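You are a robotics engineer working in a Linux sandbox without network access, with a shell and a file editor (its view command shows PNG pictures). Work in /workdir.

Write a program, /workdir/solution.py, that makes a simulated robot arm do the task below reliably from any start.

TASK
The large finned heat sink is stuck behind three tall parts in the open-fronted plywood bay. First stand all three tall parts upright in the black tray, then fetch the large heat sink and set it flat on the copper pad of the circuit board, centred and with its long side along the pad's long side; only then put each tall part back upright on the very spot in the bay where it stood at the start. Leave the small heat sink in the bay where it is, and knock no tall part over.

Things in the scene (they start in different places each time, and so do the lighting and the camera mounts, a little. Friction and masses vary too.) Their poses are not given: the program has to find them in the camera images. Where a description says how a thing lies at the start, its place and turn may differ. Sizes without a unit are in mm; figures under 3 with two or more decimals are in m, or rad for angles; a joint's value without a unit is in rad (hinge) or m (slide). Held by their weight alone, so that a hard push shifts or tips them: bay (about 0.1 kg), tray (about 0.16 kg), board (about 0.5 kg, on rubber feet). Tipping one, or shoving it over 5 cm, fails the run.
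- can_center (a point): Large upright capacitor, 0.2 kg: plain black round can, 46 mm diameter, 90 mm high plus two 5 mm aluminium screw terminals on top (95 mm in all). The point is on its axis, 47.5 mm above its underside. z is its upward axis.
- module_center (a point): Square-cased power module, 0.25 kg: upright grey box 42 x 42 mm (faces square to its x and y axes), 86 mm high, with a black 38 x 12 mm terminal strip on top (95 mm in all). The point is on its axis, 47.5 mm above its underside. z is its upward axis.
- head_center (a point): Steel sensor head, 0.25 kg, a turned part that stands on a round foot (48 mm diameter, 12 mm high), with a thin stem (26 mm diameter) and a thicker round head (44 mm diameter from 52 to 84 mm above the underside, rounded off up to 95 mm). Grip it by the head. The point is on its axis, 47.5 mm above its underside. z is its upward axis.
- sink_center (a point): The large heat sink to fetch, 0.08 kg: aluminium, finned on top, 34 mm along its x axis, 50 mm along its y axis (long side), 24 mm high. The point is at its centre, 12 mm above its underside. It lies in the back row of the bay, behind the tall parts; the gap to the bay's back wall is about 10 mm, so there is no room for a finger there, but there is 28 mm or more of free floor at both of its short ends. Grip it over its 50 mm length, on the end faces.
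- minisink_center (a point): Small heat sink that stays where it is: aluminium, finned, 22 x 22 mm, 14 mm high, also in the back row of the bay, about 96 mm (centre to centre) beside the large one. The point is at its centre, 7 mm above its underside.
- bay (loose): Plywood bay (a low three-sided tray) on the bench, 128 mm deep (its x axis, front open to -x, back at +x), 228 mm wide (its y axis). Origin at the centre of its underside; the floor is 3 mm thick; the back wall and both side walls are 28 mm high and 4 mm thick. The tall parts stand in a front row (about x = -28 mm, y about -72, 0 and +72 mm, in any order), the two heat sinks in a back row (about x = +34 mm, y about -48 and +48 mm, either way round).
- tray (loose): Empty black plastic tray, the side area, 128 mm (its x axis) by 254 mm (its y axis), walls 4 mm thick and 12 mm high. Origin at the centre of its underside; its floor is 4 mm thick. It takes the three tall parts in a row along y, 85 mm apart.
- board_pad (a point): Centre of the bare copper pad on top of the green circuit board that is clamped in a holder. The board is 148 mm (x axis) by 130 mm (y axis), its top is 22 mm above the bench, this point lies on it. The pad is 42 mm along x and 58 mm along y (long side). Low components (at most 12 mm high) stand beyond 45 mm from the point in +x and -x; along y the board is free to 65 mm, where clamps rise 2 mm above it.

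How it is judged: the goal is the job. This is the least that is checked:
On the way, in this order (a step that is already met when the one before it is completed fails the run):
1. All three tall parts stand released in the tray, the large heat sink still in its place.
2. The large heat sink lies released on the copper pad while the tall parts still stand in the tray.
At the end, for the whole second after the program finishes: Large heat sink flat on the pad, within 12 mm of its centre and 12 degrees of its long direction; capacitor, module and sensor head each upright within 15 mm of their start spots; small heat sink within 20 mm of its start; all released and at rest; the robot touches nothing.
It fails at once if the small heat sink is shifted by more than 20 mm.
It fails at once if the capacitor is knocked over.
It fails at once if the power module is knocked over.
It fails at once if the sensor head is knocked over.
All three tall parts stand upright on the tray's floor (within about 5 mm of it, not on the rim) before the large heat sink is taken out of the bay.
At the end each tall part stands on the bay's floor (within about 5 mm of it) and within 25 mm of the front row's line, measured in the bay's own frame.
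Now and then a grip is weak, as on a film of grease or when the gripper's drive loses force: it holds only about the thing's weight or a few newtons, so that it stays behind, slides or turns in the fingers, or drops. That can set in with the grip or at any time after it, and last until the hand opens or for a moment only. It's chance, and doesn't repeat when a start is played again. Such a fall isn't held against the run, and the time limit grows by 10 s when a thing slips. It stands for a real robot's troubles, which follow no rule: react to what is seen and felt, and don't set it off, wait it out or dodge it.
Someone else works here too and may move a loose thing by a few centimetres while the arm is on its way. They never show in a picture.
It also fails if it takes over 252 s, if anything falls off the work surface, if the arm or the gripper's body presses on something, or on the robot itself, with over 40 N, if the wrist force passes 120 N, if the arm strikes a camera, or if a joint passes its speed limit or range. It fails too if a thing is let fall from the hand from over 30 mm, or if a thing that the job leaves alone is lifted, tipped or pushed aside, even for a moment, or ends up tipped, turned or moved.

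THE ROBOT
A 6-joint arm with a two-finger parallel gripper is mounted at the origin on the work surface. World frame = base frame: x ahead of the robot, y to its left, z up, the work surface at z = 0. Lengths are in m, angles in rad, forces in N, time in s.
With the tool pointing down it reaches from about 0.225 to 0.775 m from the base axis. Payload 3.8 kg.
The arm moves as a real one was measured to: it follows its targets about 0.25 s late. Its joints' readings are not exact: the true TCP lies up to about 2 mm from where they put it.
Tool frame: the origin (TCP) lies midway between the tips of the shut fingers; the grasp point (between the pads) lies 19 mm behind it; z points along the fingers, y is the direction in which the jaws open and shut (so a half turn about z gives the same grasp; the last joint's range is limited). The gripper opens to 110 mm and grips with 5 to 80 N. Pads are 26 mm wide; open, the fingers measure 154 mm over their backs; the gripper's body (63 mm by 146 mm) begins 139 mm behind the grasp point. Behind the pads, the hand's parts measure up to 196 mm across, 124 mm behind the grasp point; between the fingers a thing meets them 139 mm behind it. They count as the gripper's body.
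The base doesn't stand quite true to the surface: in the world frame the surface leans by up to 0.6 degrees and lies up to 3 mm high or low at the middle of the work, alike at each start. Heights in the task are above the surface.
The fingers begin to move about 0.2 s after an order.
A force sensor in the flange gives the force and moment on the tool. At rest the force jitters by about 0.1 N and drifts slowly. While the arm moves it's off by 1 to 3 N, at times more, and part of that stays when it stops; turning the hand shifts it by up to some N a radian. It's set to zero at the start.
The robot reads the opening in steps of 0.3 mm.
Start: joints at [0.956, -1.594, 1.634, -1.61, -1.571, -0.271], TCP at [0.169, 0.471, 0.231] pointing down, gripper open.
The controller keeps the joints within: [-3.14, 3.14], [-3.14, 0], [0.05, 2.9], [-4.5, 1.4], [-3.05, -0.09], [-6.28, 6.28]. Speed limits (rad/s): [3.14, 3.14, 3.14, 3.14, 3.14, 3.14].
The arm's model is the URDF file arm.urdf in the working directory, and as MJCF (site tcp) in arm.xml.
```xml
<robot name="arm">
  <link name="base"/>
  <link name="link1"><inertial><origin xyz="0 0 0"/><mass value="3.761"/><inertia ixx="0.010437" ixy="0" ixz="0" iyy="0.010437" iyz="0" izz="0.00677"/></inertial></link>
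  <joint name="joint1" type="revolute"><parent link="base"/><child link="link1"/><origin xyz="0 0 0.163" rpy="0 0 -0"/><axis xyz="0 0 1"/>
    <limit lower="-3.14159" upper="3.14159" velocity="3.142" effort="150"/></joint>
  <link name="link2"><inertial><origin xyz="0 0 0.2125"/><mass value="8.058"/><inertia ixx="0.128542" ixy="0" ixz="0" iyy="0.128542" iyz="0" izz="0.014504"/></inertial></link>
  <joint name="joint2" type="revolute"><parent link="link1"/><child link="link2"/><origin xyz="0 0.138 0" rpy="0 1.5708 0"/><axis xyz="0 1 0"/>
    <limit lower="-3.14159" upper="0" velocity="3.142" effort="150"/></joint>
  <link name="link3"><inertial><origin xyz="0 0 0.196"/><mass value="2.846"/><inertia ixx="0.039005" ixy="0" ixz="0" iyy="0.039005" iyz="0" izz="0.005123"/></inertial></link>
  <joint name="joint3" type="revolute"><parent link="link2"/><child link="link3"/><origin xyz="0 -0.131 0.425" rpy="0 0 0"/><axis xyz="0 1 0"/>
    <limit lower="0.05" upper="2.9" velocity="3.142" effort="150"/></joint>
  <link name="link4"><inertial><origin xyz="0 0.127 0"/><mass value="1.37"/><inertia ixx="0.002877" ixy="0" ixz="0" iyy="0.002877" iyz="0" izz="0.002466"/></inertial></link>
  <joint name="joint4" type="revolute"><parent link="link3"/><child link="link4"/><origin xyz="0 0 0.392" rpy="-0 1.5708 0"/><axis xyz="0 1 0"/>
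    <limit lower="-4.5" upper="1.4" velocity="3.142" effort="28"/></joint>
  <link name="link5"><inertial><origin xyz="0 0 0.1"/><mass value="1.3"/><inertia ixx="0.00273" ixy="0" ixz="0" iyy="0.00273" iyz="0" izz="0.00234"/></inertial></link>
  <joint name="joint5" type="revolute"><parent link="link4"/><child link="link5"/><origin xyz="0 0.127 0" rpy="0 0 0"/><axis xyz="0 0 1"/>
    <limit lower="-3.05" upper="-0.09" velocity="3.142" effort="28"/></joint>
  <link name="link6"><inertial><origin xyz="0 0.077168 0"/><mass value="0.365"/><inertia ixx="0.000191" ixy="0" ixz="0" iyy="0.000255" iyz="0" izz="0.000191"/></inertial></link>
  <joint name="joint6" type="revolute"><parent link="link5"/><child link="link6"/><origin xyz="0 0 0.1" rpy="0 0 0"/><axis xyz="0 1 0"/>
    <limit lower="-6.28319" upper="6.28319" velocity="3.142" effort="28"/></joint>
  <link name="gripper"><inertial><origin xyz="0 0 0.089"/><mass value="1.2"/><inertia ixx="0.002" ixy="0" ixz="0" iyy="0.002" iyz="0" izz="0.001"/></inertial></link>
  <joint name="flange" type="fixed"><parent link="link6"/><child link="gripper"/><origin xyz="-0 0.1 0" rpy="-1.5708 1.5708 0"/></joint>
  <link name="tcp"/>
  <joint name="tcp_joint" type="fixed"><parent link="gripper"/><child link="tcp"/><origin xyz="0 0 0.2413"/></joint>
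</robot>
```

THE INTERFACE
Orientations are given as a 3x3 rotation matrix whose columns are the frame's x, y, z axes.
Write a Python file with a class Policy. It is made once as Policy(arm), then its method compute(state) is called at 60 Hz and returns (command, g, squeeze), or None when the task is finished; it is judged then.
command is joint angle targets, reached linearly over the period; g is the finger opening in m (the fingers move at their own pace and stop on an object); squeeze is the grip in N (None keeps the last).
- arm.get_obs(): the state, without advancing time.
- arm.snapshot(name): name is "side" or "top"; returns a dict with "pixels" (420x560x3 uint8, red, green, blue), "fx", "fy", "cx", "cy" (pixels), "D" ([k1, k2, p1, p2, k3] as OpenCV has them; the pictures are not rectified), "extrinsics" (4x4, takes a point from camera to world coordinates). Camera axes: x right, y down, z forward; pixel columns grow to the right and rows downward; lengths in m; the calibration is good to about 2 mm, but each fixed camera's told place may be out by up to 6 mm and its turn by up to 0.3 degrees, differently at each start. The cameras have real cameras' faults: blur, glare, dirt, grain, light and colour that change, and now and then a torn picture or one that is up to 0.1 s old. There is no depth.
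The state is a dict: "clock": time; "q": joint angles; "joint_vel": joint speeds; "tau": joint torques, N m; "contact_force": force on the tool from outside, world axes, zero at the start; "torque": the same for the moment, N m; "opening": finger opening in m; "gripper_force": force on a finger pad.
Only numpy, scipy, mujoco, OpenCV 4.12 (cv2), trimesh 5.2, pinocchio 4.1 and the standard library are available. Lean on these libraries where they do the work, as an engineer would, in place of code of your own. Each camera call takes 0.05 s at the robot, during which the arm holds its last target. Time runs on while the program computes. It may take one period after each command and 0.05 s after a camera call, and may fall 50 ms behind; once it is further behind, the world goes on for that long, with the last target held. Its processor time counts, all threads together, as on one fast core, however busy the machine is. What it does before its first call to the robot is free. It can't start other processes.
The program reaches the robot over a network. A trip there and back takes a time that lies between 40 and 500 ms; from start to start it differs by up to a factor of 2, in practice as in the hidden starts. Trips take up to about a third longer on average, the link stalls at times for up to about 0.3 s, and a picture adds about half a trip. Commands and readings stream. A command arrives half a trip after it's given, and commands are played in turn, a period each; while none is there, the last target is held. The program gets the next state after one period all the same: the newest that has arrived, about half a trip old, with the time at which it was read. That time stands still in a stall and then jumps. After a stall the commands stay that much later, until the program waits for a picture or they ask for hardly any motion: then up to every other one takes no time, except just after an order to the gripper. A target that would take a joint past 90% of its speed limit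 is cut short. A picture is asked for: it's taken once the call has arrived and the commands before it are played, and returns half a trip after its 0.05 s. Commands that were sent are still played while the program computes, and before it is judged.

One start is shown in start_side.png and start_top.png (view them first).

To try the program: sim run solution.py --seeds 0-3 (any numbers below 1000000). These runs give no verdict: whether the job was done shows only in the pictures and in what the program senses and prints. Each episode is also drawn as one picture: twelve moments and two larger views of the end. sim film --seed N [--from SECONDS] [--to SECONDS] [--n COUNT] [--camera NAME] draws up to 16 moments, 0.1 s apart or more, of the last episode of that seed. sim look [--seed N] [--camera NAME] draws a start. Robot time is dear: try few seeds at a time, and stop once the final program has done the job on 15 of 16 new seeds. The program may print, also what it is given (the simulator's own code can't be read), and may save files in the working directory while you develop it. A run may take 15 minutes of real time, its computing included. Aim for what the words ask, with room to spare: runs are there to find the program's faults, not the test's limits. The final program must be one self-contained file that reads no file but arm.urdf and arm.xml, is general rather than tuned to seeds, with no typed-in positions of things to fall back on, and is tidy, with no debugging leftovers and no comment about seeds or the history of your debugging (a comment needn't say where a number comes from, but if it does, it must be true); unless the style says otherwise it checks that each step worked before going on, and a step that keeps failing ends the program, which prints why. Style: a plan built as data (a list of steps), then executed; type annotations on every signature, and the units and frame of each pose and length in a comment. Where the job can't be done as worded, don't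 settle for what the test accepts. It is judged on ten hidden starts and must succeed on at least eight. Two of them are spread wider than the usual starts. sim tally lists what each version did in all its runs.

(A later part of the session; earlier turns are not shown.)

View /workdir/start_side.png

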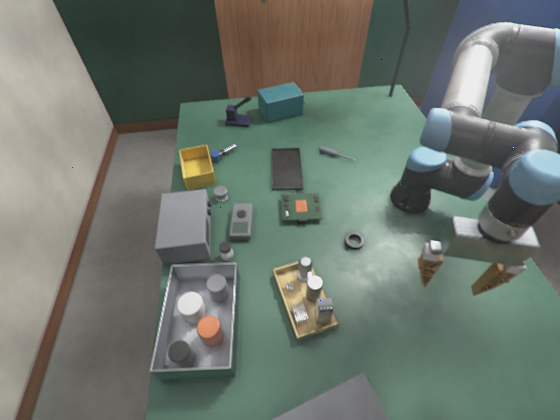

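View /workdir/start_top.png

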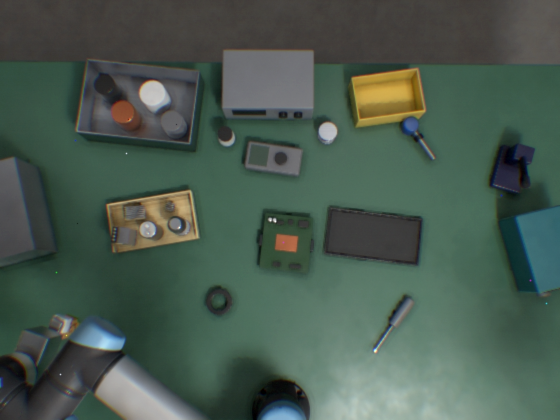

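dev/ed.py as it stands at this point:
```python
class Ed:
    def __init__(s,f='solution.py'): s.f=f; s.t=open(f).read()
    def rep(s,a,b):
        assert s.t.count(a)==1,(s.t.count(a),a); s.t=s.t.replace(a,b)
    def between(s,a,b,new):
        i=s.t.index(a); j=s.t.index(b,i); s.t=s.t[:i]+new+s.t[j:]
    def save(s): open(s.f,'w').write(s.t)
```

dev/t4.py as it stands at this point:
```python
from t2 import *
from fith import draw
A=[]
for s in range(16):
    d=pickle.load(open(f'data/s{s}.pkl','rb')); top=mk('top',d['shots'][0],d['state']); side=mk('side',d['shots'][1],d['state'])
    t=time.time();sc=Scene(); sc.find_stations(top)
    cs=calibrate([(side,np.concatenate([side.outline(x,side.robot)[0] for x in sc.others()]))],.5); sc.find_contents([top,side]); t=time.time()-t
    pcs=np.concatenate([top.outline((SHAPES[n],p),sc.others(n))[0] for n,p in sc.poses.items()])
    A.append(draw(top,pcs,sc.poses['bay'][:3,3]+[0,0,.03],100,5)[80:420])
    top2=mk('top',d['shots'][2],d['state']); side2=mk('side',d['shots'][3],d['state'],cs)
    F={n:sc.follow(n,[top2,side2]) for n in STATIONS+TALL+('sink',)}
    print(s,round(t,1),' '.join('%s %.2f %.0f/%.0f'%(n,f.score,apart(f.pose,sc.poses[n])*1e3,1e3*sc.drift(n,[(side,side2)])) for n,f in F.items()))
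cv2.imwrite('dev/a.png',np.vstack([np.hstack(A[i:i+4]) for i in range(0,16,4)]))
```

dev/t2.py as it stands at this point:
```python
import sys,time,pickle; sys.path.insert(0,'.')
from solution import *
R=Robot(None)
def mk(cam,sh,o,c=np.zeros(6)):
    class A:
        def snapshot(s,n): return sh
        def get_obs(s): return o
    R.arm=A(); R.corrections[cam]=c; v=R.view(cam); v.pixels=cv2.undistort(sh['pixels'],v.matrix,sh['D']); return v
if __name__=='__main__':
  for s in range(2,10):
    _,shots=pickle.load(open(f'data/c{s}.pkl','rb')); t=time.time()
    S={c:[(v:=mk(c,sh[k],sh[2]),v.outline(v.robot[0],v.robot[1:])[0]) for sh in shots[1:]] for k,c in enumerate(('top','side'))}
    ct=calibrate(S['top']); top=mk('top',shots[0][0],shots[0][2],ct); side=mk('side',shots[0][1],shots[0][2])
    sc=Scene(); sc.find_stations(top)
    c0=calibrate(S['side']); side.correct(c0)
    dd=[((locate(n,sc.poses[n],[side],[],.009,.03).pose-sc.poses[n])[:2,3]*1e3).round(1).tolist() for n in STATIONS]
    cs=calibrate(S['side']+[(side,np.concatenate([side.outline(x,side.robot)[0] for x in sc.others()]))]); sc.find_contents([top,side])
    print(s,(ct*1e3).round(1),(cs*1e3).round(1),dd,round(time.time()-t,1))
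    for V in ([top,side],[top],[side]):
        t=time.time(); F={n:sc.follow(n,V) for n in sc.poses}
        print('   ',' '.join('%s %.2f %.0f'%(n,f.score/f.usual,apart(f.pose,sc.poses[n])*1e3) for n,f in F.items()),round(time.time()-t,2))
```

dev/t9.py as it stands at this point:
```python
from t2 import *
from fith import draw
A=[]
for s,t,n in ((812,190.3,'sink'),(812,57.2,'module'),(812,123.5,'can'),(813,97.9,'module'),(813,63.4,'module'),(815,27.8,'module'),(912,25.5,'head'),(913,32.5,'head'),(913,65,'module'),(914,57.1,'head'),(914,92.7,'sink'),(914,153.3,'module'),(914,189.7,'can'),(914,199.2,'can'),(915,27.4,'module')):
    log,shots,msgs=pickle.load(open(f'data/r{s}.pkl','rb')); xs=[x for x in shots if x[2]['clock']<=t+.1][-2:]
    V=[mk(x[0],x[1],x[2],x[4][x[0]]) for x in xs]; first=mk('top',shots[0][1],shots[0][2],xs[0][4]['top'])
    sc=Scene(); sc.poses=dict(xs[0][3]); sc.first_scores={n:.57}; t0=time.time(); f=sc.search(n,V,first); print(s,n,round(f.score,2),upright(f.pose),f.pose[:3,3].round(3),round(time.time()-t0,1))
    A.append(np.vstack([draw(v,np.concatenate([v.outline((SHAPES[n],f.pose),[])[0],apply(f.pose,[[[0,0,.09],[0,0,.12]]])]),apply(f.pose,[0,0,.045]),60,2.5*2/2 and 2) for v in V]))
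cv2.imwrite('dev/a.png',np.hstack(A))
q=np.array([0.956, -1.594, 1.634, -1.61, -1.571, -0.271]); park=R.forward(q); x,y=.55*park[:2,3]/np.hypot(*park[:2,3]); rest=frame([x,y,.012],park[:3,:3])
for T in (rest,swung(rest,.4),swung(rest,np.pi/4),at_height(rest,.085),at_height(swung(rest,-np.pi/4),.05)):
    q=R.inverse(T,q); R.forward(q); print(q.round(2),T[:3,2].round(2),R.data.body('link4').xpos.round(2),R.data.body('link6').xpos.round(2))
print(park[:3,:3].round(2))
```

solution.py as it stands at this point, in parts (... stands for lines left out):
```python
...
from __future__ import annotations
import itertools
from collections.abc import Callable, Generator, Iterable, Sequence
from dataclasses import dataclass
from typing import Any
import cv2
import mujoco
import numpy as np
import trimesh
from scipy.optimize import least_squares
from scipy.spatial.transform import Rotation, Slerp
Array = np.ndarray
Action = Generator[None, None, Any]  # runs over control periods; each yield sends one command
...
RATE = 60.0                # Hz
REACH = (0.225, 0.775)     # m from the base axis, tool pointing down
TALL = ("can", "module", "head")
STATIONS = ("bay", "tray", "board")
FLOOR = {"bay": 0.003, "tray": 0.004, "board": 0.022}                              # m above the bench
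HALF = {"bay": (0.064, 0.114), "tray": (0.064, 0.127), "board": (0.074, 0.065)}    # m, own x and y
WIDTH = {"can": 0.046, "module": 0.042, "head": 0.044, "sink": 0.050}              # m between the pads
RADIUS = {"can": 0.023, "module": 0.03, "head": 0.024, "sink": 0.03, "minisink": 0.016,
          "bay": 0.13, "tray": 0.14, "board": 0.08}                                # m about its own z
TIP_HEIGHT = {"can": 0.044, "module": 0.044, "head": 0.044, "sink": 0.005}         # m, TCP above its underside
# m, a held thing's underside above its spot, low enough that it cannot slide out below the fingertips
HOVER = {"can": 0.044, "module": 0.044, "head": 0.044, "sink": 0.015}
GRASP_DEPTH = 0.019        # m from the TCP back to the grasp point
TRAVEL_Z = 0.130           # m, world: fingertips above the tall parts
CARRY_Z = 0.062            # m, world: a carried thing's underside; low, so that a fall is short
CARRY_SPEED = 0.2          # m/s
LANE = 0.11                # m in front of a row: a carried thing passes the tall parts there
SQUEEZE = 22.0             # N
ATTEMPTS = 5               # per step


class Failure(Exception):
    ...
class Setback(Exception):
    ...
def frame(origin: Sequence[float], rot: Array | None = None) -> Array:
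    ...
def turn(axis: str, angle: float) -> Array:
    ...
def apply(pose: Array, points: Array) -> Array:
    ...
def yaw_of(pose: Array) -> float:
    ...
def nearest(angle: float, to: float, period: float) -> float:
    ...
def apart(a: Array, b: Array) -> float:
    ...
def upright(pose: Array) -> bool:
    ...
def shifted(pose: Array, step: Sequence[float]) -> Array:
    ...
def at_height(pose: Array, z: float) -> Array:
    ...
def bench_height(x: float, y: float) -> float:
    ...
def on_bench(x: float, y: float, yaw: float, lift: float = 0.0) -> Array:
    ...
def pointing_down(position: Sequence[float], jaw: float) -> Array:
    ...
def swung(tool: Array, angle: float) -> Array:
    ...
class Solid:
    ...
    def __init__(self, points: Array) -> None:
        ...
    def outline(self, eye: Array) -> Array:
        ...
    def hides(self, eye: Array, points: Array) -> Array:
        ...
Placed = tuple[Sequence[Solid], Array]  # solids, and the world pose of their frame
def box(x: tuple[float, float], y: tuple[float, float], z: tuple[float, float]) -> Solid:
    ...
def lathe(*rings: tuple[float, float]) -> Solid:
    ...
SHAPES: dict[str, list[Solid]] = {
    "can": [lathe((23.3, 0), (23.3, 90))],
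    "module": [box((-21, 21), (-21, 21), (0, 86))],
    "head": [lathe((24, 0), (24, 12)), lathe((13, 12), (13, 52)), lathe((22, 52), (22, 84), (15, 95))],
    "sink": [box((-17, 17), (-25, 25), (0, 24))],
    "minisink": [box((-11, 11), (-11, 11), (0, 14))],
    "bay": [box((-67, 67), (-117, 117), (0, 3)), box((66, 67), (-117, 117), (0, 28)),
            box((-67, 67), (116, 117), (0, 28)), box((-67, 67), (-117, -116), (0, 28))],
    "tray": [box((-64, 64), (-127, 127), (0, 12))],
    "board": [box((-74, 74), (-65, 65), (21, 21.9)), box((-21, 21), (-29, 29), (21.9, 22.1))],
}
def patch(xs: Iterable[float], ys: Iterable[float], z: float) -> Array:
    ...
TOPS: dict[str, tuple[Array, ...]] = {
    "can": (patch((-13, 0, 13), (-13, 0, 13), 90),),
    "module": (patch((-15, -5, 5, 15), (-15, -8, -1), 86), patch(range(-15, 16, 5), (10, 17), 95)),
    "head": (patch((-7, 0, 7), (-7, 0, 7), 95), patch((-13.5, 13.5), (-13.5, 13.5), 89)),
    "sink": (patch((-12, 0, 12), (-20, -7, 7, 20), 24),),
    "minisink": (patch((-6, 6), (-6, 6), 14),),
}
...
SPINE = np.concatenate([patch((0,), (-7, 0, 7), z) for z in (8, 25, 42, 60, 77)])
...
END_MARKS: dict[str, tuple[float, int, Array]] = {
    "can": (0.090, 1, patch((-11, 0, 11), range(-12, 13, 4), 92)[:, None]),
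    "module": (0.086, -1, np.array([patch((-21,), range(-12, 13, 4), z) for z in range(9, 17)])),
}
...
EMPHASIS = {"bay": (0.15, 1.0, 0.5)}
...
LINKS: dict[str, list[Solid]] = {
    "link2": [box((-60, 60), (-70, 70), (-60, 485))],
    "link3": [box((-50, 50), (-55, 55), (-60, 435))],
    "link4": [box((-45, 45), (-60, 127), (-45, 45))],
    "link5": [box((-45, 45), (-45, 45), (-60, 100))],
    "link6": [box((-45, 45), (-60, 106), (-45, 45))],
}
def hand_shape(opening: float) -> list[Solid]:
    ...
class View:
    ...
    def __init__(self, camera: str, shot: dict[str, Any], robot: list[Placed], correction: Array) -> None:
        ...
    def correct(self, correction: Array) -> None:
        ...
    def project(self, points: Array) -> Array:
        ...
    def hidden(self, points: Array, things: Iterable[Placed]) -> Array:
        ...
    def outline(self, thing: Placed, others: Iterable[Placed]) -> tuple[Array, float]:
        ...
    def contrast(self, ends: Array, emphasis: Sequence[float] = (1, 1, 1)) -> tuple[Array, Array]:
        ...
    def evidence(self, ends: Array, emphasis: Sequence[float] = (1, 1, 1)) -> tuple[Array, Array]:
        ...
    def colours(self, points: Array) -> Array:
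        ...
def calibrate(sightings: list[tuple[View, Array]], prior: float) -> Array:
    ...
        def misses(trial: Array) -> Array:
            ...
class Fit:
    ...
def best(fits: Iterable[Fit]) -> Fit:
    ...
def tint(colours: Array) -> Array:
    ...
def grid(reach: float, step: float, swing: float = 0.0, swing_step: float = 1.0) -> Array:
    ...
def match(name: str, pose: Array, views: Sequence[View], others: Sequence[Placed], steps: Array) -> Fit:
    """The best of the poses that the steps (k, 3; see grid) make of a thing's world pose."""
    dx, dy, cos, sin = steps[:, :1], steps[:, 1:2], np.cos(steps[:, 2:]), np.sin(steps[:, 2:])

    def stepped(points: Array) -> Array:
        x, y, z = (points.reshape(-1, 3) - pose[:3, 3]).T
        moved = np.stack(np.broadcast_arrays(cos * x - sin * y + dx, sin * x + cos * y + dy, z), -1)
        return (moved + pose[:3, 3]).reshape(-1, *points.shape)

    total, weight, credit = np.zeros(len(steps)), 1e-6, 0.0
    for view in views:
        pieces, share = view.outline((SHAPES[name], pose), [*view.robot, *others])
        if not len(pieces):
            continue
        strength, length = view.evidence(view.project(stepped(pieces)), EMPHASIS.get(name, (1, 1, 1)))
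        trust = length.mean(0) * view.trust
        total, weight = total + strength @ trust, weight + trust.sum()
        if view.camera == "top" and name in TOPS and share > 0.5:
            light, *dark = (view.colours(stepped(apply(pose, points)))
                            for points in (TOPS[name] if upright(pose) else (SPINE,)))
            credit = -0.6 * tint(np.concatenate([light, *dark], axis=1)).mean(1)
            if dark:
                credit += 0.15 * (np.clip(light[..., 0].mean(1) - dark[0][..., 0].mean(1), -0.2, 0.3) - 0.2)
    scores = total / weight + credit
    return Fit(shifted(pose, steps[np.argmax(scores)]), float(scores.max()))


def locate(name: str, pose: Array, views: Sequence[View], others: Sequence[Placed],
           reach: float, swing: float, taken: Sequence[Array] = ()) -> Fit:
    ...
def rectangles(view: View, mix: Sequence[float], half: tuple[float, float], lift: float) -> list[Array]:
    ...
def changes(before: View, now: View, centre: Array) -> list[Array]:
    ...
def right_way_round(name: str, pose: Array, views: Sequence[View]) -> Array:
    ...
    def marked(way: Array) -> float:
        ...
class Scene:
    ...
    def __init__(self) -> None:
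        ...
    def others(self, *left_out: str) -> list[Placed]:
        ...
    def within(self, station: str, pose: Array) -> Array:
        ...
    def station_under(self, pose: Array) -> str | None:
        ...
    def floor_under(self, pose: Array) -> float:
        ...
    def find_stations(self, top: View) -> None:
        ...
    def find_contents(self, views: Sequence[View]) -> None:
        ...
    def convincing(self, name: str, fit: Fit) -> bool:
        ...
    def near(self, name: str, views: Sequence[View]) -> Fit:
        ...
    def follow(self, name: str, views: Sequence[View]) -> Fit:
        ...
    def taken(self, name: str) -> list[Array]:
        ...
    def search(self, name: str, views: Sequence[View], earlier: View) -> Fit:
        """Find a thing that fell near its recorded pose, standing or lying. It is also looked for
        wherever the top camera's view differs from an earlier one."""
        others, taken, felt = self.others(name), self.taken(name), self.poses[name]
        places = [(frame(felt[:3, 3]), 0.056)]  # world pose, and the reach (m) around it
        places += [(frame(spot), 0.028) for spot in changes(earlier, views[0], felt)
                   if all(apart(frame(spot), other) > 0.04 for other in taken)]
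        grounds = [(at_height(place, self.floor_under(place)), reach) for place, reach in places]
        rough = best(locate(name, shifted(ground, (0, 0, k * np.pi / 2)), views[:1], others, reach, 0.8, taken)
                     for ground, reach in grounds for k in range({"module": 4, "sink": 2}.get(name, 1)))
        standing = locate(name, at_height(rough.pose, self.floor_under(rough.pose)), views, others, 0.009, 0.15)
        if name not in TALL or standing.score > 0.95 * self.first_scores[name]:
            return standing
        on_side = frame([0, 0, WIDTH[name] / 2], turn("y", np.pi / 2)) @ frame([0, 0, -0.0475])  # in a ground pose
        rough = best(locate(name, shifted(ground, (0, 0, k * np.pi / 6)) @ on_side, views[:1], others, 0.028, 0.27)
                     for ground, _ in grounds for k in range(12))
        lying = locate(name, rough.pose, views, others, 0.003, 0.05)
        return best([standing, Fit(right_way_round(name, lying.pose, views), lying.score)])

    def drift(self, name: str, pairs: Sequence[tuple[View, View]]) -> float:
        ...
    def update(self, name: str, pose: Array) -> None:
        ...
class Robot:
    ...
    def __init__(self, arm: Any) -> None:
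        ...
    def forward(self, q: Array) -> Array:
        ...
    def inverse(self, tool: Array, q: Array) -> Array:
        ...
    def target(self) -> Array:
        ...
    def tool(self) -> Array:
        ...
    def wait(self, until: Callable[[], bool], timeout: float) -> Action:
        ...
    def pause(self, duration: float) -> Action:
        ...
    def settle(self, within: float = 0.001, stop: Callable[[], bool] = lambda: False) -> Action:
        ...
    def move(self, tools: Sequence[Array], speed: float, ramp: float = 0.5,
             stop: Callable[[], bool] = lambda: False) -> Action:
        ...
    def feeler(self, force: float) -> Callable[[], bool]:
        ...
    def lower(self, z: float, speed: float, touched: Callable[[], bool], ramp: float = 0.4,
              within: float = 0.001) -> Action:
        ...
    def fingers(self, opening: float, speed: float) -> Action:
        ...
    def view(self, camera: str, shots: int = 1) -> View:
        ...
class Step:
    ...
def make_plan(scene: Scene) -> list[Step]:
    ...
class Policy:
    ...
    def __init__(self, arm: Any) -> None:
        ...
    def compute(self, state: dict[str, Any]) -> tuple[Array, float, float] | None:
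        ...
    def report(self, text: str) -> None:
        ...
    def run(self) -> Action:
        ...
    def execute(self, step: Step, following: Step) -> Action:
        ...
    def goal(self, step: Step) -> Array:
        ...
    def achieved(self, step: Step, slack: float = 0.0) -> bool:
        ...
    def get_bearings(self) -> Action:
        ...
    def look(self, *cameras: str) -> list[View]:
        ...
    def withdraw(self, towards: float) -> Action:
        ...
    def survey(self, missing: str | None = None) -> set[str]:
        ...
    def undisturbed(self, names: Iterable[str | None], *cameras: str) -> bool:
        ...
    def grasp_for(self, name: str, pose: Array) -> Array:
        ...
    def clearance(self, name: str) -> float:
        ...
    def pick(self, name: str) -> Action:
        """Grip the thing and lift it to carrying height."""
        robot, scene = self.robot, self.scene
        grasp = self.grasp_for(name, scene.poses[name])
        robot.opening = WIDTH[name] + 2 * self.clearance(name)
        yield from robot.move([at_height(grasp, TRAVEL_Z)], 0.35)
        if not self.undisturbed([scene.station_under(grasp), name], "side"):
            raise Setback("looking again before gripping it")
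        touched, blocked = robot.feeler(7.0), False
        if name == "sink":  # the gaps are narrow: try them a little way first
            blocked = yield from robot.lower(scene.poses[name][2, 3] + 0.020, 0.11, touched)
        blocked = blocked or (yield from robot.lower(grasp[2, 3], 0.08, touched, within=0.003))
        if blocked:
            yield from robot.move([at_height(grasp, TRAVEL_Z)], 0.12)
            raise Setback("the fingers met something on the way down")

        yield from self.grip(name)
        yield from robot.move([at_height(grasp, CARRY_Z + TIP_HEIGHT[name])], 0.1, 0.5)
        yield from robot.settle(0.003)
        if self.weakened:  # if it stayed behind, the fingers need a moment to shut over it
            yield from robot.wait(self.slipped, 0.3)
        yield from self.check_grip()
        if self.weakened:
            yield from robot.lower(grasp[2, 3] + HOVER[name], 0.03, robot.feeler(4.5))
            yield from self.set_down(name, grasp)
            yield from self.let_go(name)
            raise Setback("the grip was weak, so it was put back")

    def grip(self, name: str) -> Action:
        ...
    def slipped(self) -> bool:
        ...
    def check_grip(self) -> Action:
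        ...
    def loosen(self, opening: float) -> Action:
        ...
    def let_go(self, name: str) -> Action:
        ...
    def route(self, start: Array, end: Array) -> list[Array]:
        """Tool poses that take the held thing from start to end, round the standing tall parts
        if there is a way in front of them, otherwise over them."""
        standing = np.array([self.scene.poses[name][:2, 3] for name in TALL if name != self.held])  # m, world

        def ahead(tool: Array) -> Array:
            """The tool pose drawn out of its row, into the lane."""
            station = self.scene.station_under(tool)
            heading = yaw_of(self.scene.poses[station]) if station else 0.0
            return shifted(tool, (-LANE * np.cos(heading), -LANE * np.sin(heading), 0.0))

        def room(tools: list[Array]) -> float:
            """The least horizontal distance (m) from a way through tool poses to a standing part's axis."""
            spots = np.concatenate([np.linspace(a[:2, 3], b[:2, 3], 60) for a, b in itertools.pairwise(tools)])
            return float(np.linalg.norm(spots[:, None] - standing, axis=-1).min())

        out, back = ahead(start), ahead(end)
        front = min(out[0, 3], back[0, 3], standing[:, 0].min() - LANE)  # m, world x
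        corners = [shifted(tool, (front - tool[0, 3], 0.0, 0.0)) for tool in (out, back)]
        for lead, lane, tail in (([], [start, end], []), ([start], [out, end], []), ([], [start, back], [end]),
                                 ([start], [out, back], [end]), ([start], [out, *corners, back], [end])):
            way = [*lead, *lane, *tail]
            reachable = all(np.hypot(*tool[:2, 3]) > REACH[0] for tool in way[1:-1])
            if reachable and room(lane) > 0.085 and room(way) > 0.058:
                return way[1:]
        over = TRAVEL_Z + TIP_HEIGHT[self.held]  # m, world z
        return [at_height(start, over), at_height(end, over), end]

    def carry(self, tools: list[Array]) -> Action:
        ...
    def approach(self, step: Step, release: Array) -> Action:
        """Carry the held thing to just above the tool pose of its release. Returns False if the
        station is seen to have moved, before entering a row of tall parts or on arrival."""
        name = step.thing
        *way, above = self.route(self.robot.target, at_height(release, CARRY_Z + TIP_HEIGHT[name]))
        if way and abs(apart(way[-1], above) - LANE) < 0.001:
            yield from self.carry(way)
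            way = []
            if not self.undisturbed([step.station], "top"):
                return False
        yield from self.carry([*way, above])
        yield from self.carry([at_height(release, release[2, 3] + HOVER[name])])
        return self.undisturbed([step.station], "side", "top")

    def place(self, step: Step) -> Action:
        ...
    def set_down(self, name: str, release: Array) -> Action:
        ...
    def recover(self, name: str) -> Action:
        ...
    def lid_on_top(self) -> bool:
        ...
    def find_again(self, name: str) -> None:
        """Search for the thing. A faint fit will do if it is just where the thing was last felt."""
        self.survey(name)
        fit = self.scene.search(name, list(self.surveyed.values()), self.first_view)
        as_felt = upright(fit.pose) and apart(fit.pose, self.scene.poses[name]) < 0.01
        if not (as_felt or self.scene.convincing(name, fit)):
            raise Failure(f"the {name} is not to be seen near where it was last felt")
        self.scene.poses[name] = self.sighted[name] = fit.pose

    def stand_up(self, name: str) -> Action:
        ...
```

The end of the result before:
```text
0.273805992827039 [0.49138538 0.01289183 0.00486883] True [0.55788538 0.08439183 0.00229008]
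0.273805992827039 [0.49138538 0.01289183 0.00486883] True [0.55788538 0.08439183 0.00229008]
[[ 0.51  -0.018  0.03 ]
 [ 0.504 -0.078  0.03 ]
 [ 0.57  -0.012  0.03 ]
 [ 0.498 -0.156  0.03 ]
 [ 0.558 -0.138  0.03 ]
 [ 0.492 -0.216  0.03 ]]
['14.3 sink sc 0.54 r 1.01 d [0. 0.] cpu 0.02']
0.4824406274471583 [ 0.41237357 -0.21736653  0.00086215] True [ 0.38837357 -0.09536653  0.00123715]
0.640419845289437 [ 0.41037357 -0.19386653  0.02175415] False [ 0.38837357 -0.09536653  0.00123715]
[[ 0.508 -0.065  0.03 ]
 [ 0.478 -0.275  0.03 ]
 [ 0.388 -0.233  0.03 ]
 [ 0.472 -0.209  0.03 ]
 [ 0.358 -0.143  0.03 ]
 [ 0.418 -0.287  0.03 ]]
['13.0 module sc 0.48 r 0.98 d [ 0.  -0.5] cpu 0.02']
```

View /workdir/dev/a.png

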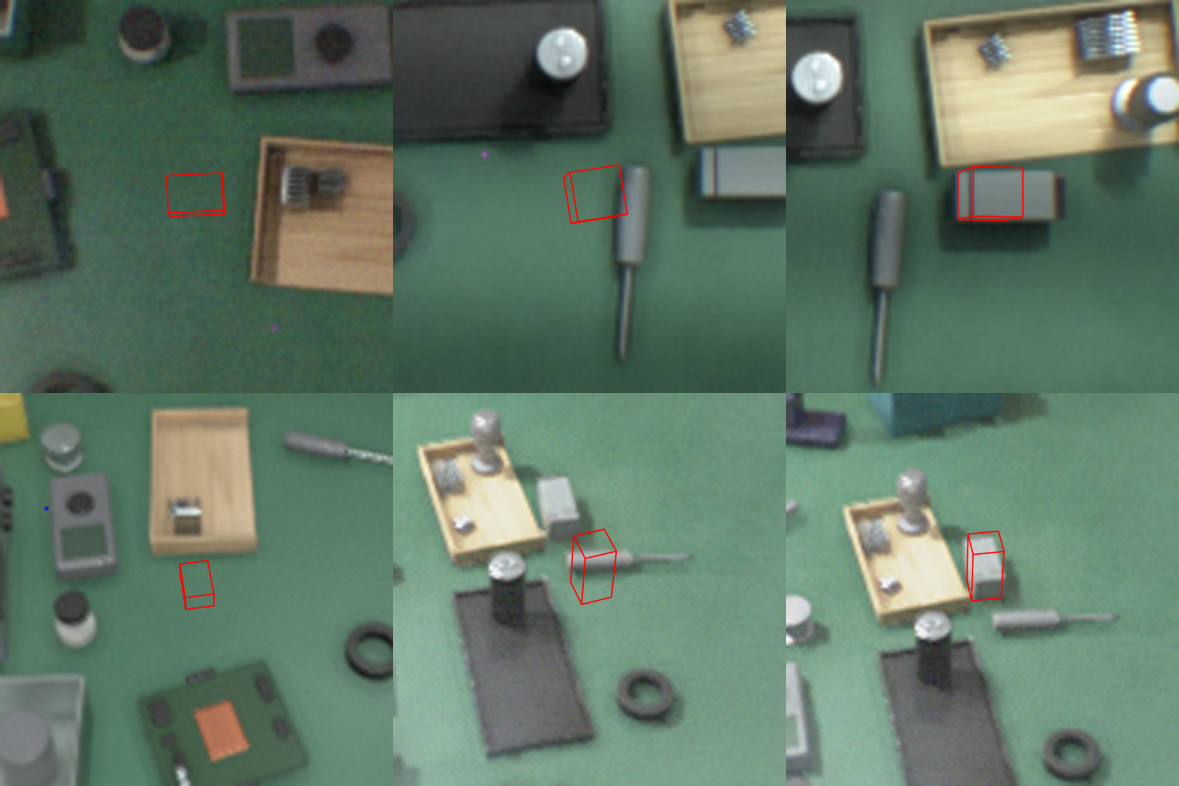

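```bash
cd /workdir; python - <<'E'
import sys; sys.path.insert(0,'dev')
from ed import Ed
e=Ed(); rep,between=e.rep,e.between
rep('if name not in TALL or standing.score > 0.95 * self.first_scores[name]:','if name not in TALL:')
rep('''        if there is a way in front of them, otherwise over them."""
        standing = np.array([self.scene.poses[name][:2, 3] for name in TALL if name != self.held])  # m, world''','''        if there is a way in front of them, otherwise over them. The large heat sink also keeps
        from passing over the small one, which it could fall on."""
        avoid = [*TALL, "minisink"] if self.held == "sink" else [name for name in TALL if name != self.held]
        standing = np.array([self.scene.poses[name][:2, 3] for name in avoid])  # m, world''')
rep("to a standing part's axis.","to a thing to avoid.")
e.save()
E
OMP_NUM_THREADS=1 python dev/t9.py | head -15; OMP_NUM_THREADS=1 python dev/t4.py | cut -c1-140; md5sum solution.py; sim run solution.py --seeds 100-107 2>&1 | tee dev/f1.log
```

```text
812 sink 0.54 True [0.482 0.291 0.003] 0.5
812 module 0.63 False [ 0.411 -0.08   0.022] 2.9
812 can 0.63 False [ 0.387 -0.283  0.024] 1.4
813 module 0.4 True [0.189 0.526 0.003] 3.6
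813 module 0.58 False [ 0.336 -0.256  0.021] 2.8
815 module 0.6 False [0.334 0.234 0.023] 4.6
912 head 0.52 False [ 0.414 -0.007  0.023] 4.3
913 head 0.62 True [ 0.347 -0.483 -0.   ] 5.0
913 module 0.61 False [ 0.392 -0.146  0.022] 3.6
914 head 0.6 True [ 0.495 -0.356  0.004] 2.8
914 sink 0.55 True [ 0.391 -0.092  0.001] 0.5
914 module 0.54 True [ 0.495 -0.029  0.006] 2.6
914 can 0.58 False [ 0.599 -0.177  0.024] 1.3
914 can 0.55 False [ 0.517 -0.257  0.027] 1.7
915 module 0.54 False [0.293 0.273 0.023] 3.4
0 1.3 bay 0.63 0/0 tray 0.60 0/0 board 0.48 0/0 can 0.58 0/0 module 0.44 0/0 head 0.61 1/0 sink 0.56 0/0
1 1.1 bay 0.64 0/0 tray 0.63 0/0 board 0.49 0/0 can 0.50 0/0 module 0.46 1/0 head 0.53 1/0 sink 0.51 1/0
2 1.2 bay 0.64 0/0 tray 0.69 0/0 board 0.53 2/0 can 0.60 1/0 module 0.57 0/0 head 0.59 1/0 sink 0.57 1/0
3 1.2 bay 0.69 0/0 tray 0.65 1/0 board 0.59 0/0 can 0.60 1/0 module 0.52 1/0 head 0.57 1/0 sink 0.54 0/0
4 1.2 bay 0.67 0/0 tray 0.68 0/0 board 0.49 1/6 can 0.54 0/0 module 0.53 1/0 head 0.59 0/0 sink 0.55 0/0
5 1.2 bay 0.69 0/0 tray 0.61 0/0 board 0.48 1/0 can 0.56 0/0 module 0.51 0/0 head 0.60 0/0 sink 0.50 0/0
6 1.2 bay 0.70 1/0 tray 0.70 1/0 board 0.53 1/0 can 0.58 1/0 module 0.58 1/0 head 0.61 0/0 sink 0.63 0/0
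7 1.2 bay 0.68 0/0 tray 0.64 0/0 board 0.58 0/0 can 0.59 0/0 module 0.55 0/0 head 0.63 0/0 sink 0.61 0/0
8 1.4 bay 0.73 0/0 tray 0.70 1/0 board 0.61 0/0 can 0.63 0/0 module 0.51 0/0 head 0.63 0/0 sink 0.67 0/0
9 1.4 bay 0.62 0/0 tray 0.62 1/0 board 0.53 1/0 can 0.53 1/0 module 0.48 1/0 head 0.55 1/0 sink 0.45 0/0
10 1.3 bay 0.68 0/0 tray 0.64 0/0 board 0.53 0/0 can 0.53 0/0 module 0.55 0/0 head 0.62 0/0 sink 0.52 1/0
11 1.2 bay 0.50 1/0 tray 0.49 0/0 board 0.38 0/0 can 0.42 1/0 module 0.41 0/0 head 0.44 0/0 sink 0.38 0/0
12 1.5 bay 0.66 1/0 tray 0.64 0/0 board 0.54 0/0 can 0.61 0/0 module 0.53 0/0 head 0.58 0/0 sink 0.49 0/0
13 1.2 bay 0.70 0/0 tray 0.65 1/0 board 0.50 0/0 can 0.63 1/0 module 0.56 1/0 head 0.63 0/0 sink 0.53 1/0
14 1.2 bay 0.59 0/0 tray 0.60 1/0 board 0.52 0/0 can 0.55 0/0 module 0.49 3/0 head 0.61 0/0 sink 0.62 0/0
15 1.2 bay 0.68 0/0 tray 0.66 0/0 board 0.59 1/0 can 0.58 0/0 module 0.53 1/0 head 0.64 1/0 sink 0.57 0/0
0513084d3fddea5a99810e9d0edfa821  solution.py
seed 100: ran (146.48 s, 2.29 s of it while the program computed)
  peaks (forces smoothed over 0.04 s; joint_speed as a share of its limit): {'wrist_N': 14.93, 'joint_speed': 0.56}
  printed:
    [ 30.2 s] the module is seen 0.5 mm from its spot on the tray
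    [ 49.4 s] the can is seen 2.1 mm from its spot on the tray
    [ 68.8 s] the head is seen 2.7 mm from its spot on the tray
    [ 89.9 s] the sink is seen 3.5 mm from its spot on the board
    [107.8 s] the head is seen 0.8 mm from its spot on the bay
    [126.7 s] the can is seen 2.2 mm from its spot on the bay
    [144.8 s] the module is seen 1.1 mm from its spot on the bay
    [144.8 s] done
seed 101: ran (153.57 s, 2.56 s of it while the program computed)
  peaks (forces smoothed over 0.04 s; joint_speed as a share of its limit): {'wrist_N': 17.97, 'joint_speed': 0.76}
  printed:
    [ 35.8 s] the head is seen 2.9 mm from its spot on the tray
    [ 55.3 s] the module is seen 4.7 mm from its spot on the tray
    [ 74.1 s] the can is seen 2.1 mm from its spot on the tray
    [ 93.2 s] the sink is seen 3.0 mm from its spot on the board
    [111.3 s] the can is seen 3.0 mm from its spot on the bay
    [131.0 s] the module is seen 2.6 mm from its spot on the bay
    [151.9 s] the head is seen 1.9 mm from its spot on the bay
    [151.9 s] done
seed 102: ran (144.88 s, 3.32 s of it while the program computed)
  peaks (forces smoothed over 0.04 s; joint_speed as a share of its limit): {'wrist_N': 19.52, 'joint_speed': 0.56}; upsets: ['tray was moved 26 mm at 4.7 s']
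  printed:
    [ 30.5 s] the head is seen 1.1 mm from its spot on the tray
    [ 48.5 s] the module is seen 0.7 mm from its spot on the tray
    [ 67.5 s] the can is seen 0.5 mm from its spot on the tray
    [ 89.2 s] the sink is seen 4.7 mm from its spot on the board
    [108.3 s] the can is seen 2.1 mm from its spot on the bay
    [126.4 s] the module is seen 1.1 mm from its spot on the bay
    [143.2 s] the head is seen 0.5 mm from its spot on the bay
    [143.2 s] done
seed 103: ran (158.03 s, 2.53 s of it while the program computed)
  peaks (forces smoothed over 0.04 s; joint_speed as a share of its limit): {'wrist_N': 18.22, 'joint_speed': 0.55}; upsets: ['tray was moved 18 mm at 3.6 s']
  printed:
    [ 35.2 s] the module is seen 3.0 mm from its spot on the tray
    [ 55.8 s] the head is seen 2.2 mm from its spot on the tray
    [ 76.8 s] the can is seen 2.8 mm from its spot on the tray
    [ 96.8 s] the sink is seen 3.6 mm from its spot on the board
    [117.8 s] the can is seen 2.7 mm from its spot on the bay
    [137.7 s] the head is seen 1.6 mm from its spot on the bay
    [156.4 s] the module is seen 1.7 mm from its spot on the bay
    [156.4 s] done
seed 104: ran (127.3 s, 3.81 s of it while the program computed)
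  peaks (forces smoothed over 0.04 s; joint_speed as a share of its limit): {'wrist_N': 32.68, 'joint_speed': 0.56}
  printed:
    [ 32.1 s] the head is seen 1.0 mm from its spot on the tray
    [ 50.1 s] the can is seen 1.1 mm from its spot on the tray
    [ 66.8 s] the module is seen 4.5 mm from its spot on the tray
    [ 82.6 s] sink: it was not felt to land
    [ 93.6 s] sink: the fingers shut to 41 mm
    [101.0 s] sink: the fingers met something on the way down
    [113.9 s] sink: the fingers shut to 38 mm
    [125.8 s] sink: the fingers shut to 38 mm
    [125.8 s] stopped: the sink could not be brought to the board in 5 attempts
seed 105: ran (149.63 s, 3.44 s of it while the program computed)
  peaks (forces smoothed over 0.04 s; joint_speed as a share of its limit): {'wrist_N': 13.95, 'joint_speed': 0.56}; upsets: ['tray was moved 29 mm at 2.8 s']
  printed:
    [ 31.9 s] the head is seen 2.0 mm from its spot on the tray
    [ 52.0 s] the can is seen 4.0 mm from its spot on the tray
    [ 72.8 s] the module is seen 2.5 mm from its spot on the tray
    [ 90.0 s] the sink is seen 4.7 mm from its spot on the board
    [109.4 s] the module is seen 1.1 mm from its spot on the bay
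    [129.9 s] the can is seen 2.6 mm from its spot on the bay
    [148.0 s] the head is seen 1.0 mm from its spot on the bay
    [148.0 s] done
seed 106: ran (141.23 s, 2.62 s of it while the program computed)
  peaks (forces smoothed over 0.04 s; joint_speed as a share of its limit): {'wrist_N': 17.37, 'joint_speed': 0.56}
  printed:
    [ 28.5 s] the head is seen 0.9 mm from its spot on the tray
    [ 46.7 s] the can is seen 2.0 mm from its spot on the tray
    [ 65.8 s] the module is seen 2.8 mm from its spot on the tray
    [ 84.6 s] the sink is seen 6.0 mm from its spot on the board
    [104.2 s] the module is seen 1.8 mm from its spot on the bay
    [122.5 s] the can is seen 3.0 mm from its spot on the bay
    [139.6 s] the head is seen 1.6 mm from its spot on the bay
    [139.6 s] done
seed 107: ran (143.94 s, 3.02 s of it while the program computed)
  peaks (forces smoothed over 0.04 s; joint_speed as a share of its limit): {'wrist_N': 19.76, 'joint_speed': 0.75}
  printed:
    [ 32.5 s] the module is seen 2.6 mm from its spot on the tray
    [ 50.9 s] the can is seen 2.1 mm from its spot on the tray
    [ 68.0 s] the head is seen 2.1 mm from its spot on the tray
    [ 88.8 s] the sink is seen 3.5 mm from its spot on the board
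    [104.6 s] the head is seen 1.6 mm from its spot on the bay
    [123.0 s] the can is seen 3.9 mm from its spot on the bay
    [142.3 s] the module is seen 2.8 mm from its spot on the bay
    [142.3 s] done
seed 100 drawn, picture: /workdir/pics/film_60_100.png
seed 101 drawn, picture: /workdir/pics/film_60_101.png
seed 102 drawn, picture: /workdir/pics/film_60_102.png
seed 103 drawn, picture: /workdir/pics/film_60_103.png
seed 104 drawn, picture: /workdir/pics/film_60_104.png
seed 105 drawn, picture: /workdir/pics/film_60_105.png
seed 106 drawn, picture: /workdir/pics/film_60_106.png
seed 107 drawn, picture: /workdir/pics/film_60_107.png
8 run
```

```bash
cd /workdir; sim film --seed 104 --from 71 --to 86 --n 16; ls -t pics | head -1; cp pics/$(ls -t pics | head -1) dev/b.png
```

View /workdir/dev/b.png

View /workdir/pics/film_60_104.png

```text
picture: /workdir/pics/part_6_104.png
part_6_104.png
```

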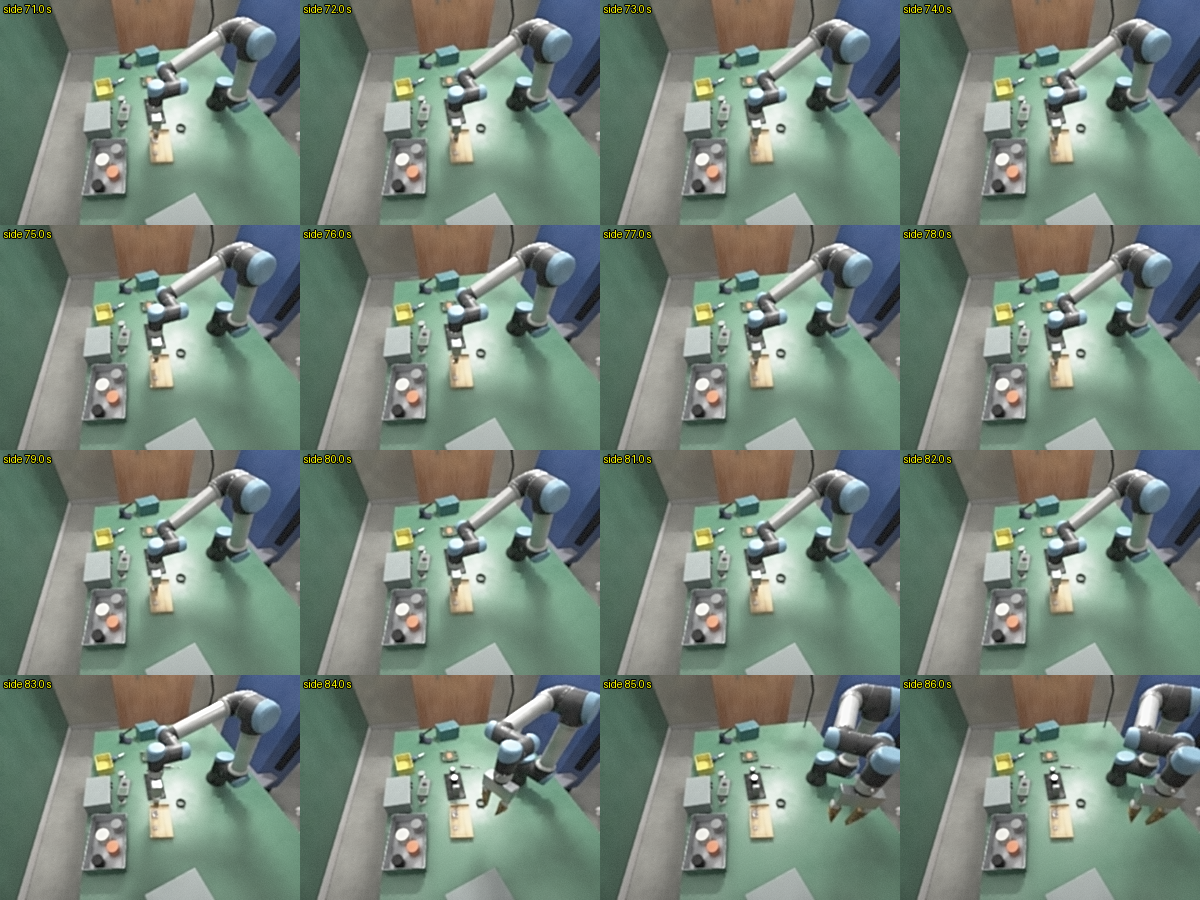

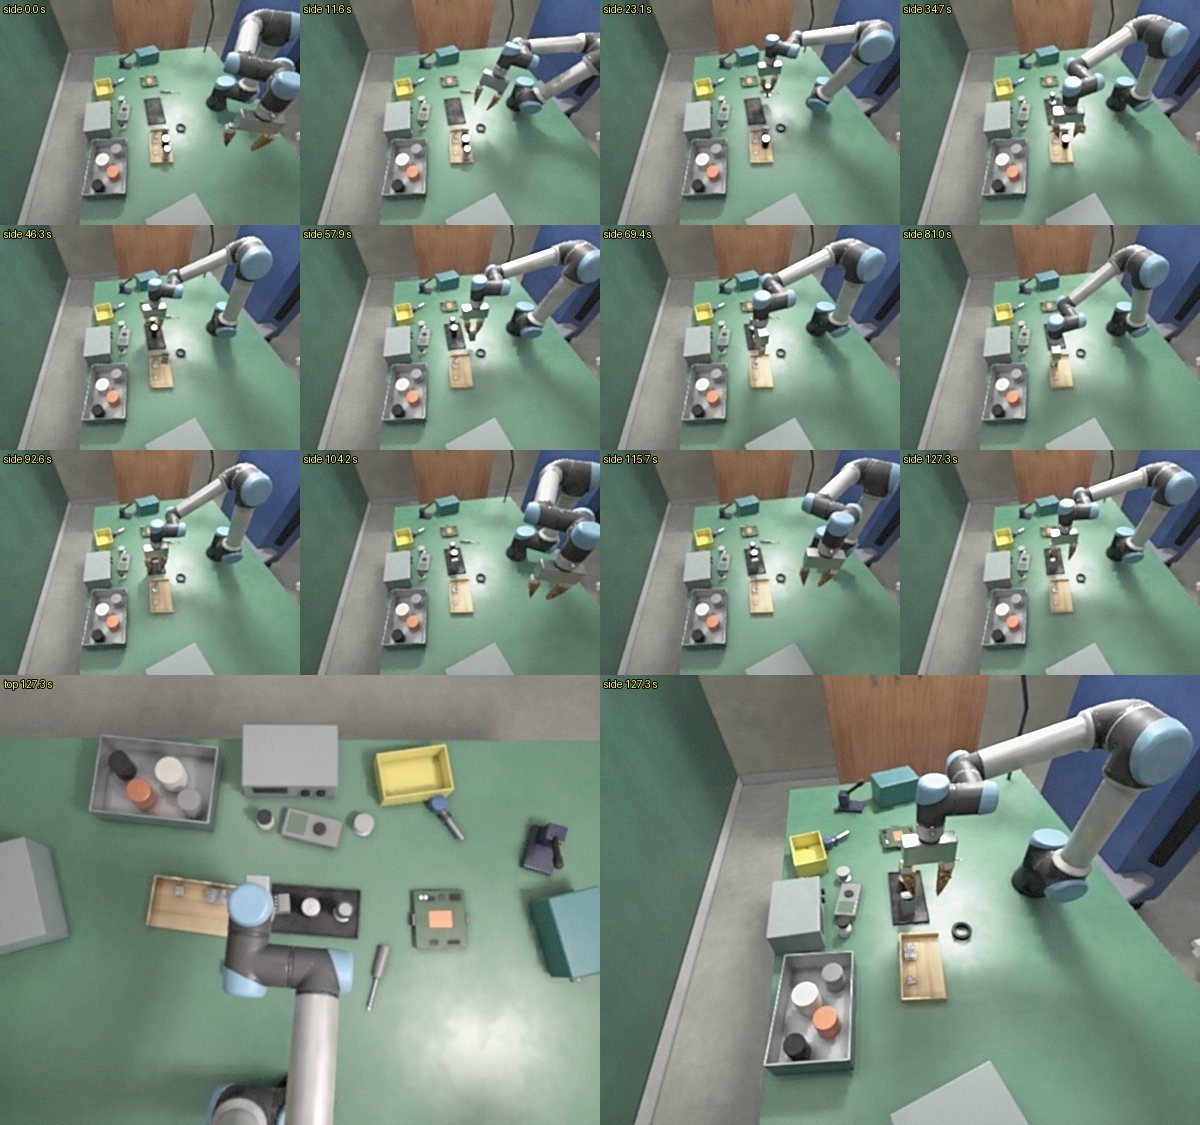

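```bash
cd /workdir; cat > dev/t10.py <<'E'
from t2 import *
for s in range(2,12):
    log,shots,msgs=pickle.load(open(f'data/r{s}.pkl','rb'))
    sv=[(a,b) for a,b in zip(shots,shots[1:]) if a[0]=='top' and b[0]=='side' and a[3] and abs(R.forward(a[2]['q'])[0,3]-.27)<.035]
    ts=[l for l in log if l[3]=='sink'][0][0]['clock']; xs=[x for x in sv if x[0][2]['clock']<ts][-1]
    V=[mk(x[0],x[1],x[2],x[4][x[0]]) for x in xs]; first=mk('top',shots[0][1],shots[0][2],xs[0][4]['top']); out=[]
    for n,off in (('sink',0),('sink',.1),('can',0),('module',0),('head',.1)):
        sc=Scene(); sc.poses=dict(xs[0][3]); sc.first_scores={n:.55}; P=sc.poses[n]; sc.poses[n]=shifted(P,(-off,0,0)); f=sc.search(n,V,first); out.append('%s %.2f %.0f %s'%(n,f.score,apart(f.pose,P)*1e3,'' if upright(f.pose) else 'LYING'))
    print(s,' | '.join(out))
E
OMP_NUM_THREADS=1 python dev/t10.py; python - <<'E'
import sys; sys.path.insert(0,'dev')
from ed import Ed
e=Ed(); rep,between=e.rep,e.between
rep('''    total, weight, credit = np.zeros(len(steps)), 1e-6, 0.0''','''    total, weight, credit, in_view = np.zeros(len(steps)), 1e-6, 0.0, 1.0''')
rep('''        if not len(pieces):
            continue
        strength''','''        if view.camera == "top":
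            in_view = min(1.0, share / 0.7)  # a few edges of a mostly hidden outline prove little
        if not len(pieces):
            continue
        strength''')
rep('scores = total / weight + credit','scores = in_view * total / weight + credit')
between('        rough = best(locate(name, shifted(ground, (0, 0, k * np.pi / 2))','        if name not in TALL:','''        found = []
        for ground, reach in grounds:
            rough = best(locate(name, shifted(ground, (0, 0, k * np.pi / 2)), views[:1], others, reach, 0.8, taken)
                         for k in range({"module": 4, "sink": 2}.get(name, 1)))
            found.append(locate(name, at_height(rough.pose, self.floor_under(rough.pose)), views, others, 0.009, 0.15))
        free = [fit for fit in found if all(apart(fit.pose, other) > 0.03 for other in taken)]
        standing = best([Fit(felt, 0.0), *free])
        if free and free[0] is found[0] and found[0].score > standing.score - 0.1:
            standing = found[0]  # near where it was felt is the likeliest place
''')
rep('''        return best([standing, Fit(right''','''        return best([standing, Fit(right''')
rep('''CARRY_Z = 0.062            # m, world: a carried thing's underside; low, so that a fall is short
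''','''# m, world z of a carried thing's underside: low, so that a fall is short
CARRY_Z = {"can": 0.062, "module": 0.062, "head": 0.062, "sink": 0.054}
''')
e.t=e.t.replace('CARRY_Z + TIP','CARRY_Z[name] + TIP')
rep('''as_felt = upright(fit.pose) and apart(fit.pose, self.scene.poses[name]) < 0.01''','''as_felt = fit.score > 0.25 and upright(fit.pose) and apart(fit.pose, self.scene.poses[name]) < 0.01''')
e.save()
E
echo; OMP_NUM_THREADS=1 python dev/t10.py & OMP_NUM_THREADS=1 python dev/t9.py > dev/o9; OMP_NUM_THREADS=1 python dev/t4.py > dev/o4; wait; head -15 dev/o9; cat dev/o4
```

```text
2 sink 0.58 0  | sink 0.38 171  | can 0.68 2  | module 0.63 4  | head 0.66 2 
3 sink 0.55 0  | sink 0.46 161  | can 0.67 1  | module 0.61 1  | head 0.61 3 
4 sink 0.57 0  | sink 0.42 125  | can 0.73 2  | module 0.61 2  | head 0.66 0 
5 sink 0.53 0  | sink 0.39 168  | can 0.66 1  | module 0.49 1  | head 0.60 2 
6 sink 0.65 0  | sink 0.43 291  | can 0.73 1  | module 0.61 1  | head 0.67 1 
7 sink 0.60 0  | sink 0.43 287  | can 0.69 1  | module 0.60 3  | head 0.67 0 
8 sink 0.66 1  | sink 0.44 137  | can 0.79 2  | module 0.64 1  | head 0.70 0 
9 sink 0.52 250  | sink 0.50 250  | can 0.67 1  | module 0.59 1  | head 0.62 1 
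10 sink 0.54 1  | sink 0.40 439  | can 0.69 0  | module 0.53 34 LYING | head 0.58 2 
11 sink 0.38 1  | sink 0.34 161  | can 0.61 0  | module 0.46 3  | head 0.54 0 

2 sink 0.58 0  | sink 0.30 94  | can 0.68 2  | module 0.63 4  | head 0.66 2 
3 sink 0.55 0  | sink 0.30 165  | can 0.67 1  | module 0.61 1  | head 0.61 3 
4 sink 0.57 0  | sink 0.43 15  | can 0.73 2  | module 0.61 2  | head 0.66 0 
5 sink 0.53 0  | sink 0.37 97  | can 0.66 1  | module 0.49 1  | head 0.60 2 
6 sink 0.65 0  | sink 0.35 159  | can 0.73 1  | module 0.61 1  | head 0.67 1 
7 sink 0.60 0  | sink 0.39 287  | can 0.69 1  | module 0.60 3  | head 0.67 0 
8 sink 0.66 1  | sink 0.40 137  | can 0.79 2  | module 0.64 1  | head 0.70 0 
9 sink 0.48 1  | sink 0.50 250  | can 0.67 1  | module 0.59 1  | head 0.62 1 
10 sink 0.54 1  | sink 0.38 439  | can 0.69 1  | module 0.51 4  | head 0.58 2 
11 sink 0.38 1  | sink 0.28 98  | can 0.61 0  | module 0.46 3  | head 0.54 0 
812 sink 0.54 True [0.482 0.291 0.003] 0.6
812 module 0.63 False [ 0.411 -0.08   0.022] 3.3
812 can 0.63 False [ 0.387 -0.283  0.024] 1.3
813 module 0.4 True [0.189 0.526 0.003] 3.6
813 module 0.58 False [ 0.336 -0.256  0.021] 2.4
815 module 0.6 False [0.334 0.234 0.023] 3.3
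912 head 0.52 False [ 0.414 -0.007  0.023] 3.0
913 head 0.62 True [ 0.347 -0.483 -0.   ] 3.4
913 module 0.61 False [ 0.392 -0.146  0.022] 3.0
914 head 0.6 True [ 0.495 -0.356  0.004] 2.6
914 sink 0.55 True [ 0.391 -0.092  0.001] 0.5
914 module 0.54 True [ 0.494 -0.025  0.006] 2.3
914 can 0.58 False [ 0.599 -0.177  0.024] 1.2
914 can 0.55 False [ 0.517 -0.257  0.027] 1.4
915 module 0.54 False [0.293 0.273 0.023] 3.4
0 1.1 bay 0.63 0/0 tray 0.60 0/0 board 0.48 0/0 can 0.58 0/0 module 0.44 0/0 head 0.61 1/0 sink 0.56 0/0
1 1.1 bay 0.64 0/0 tray 0.63 0/0 board 0.49 0/0 can 0.50 0/0 module 0.46 1/0 head 0.53 1/0 sink 0.51 1/0
2 1.1 bay 0.64 0/0 tray 0.69 0/0 board 0.53 2/0 can 0.60 1/0 module 0.57 0/0 head 0.59 1/0 sink 0.57 1/0
3 1.1 bay 0.69 0/0 tray 0.65 1/0 board 0.59 0/0 can 0.60 1/0 module 0.52 1/0 head 0.57 1/0 sink 0.54 0/0
4 1.1 bay 0.67 0/0 tray 0.68 0/0 board 0.49 1/6 can 0.54 0/0 module 0.53 1/0 head 0.59 0/0 sink 0.55 0/0
5 1.1 bay 0.69 0/0 tray 0.61 0/0 board 0.48 1/0 can 0.56 0/0 module 0.51 0/0 head 0.60 0/0 sink 0.50 0/0
6 1.1 bay 0.70 1/0 tray 0.70 1/0 board 0.53 1/0 can 0.58 1/0 module 0.58 1/0 head 0.61 0/0 sink 0.63 0/0
7 1.2 bay 0.68 0/0 tray 0.64 0/0 board 0.58 0/0 can 0.59 0/0 module 0.55 0/0 head 0.63 0/0 sink 0.61 0/0
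8 1.1 bay 0.73 0/0 tray 0.70 1/0 board 0.61 0/0 can 0.63 0/0 module 0.51 0/0 head 0.63 0/0 sink 0.67 0/0
9 1.1 bay 0.62 0/0 tray 0.62 1/0 board 0.53 1/0 can 0.53 1/0 module 0.48 1/0 head 0.55 1/0 sink 0.45 0/0
10 1.0 bay 0.68 0/0 tray 0.64 0/0 board 0.53 0/0 can 0.53 0/0 module 0.55 0/0 head 0.62 0/0 sink 0.52 1/0
11 1.1 bay 0.50 1/0 tray 0.49 0/0 board 0.38 0/0 can 0.42 1/0 module 0.41 0/0 head 0.44 0/0 sink 0.38 0/0
12 1.1 bay 0.66 1/0 tray 0.64 0/0 board 0.54 0/0 can 0.61 0/0 module 0.53 0/0 head 0.58 0/0 sink 0.49 0/0
13 1.1 bay 0.70 0/0 tray 0.65 1/0 board 0.50 0/0 can 0.63 1/0 module 0.56 1/0 head 0.63 0/0 sink 0.53 1/0
14 1.1 bay 0.59 0/0 tray 0.60 1/0 board 0.52 0/0 can 0.55 0/0 module 0.49 3/0 head 0.61 0/0 sink 0.62 0/0
15 1.1 bay 0.68 0/0 tray 0.66 0/0 board 0.59 1/0 can 0.58 0/0 module 0.53 1/0 head 0.64 1/0 sink 0.57 0/0
```

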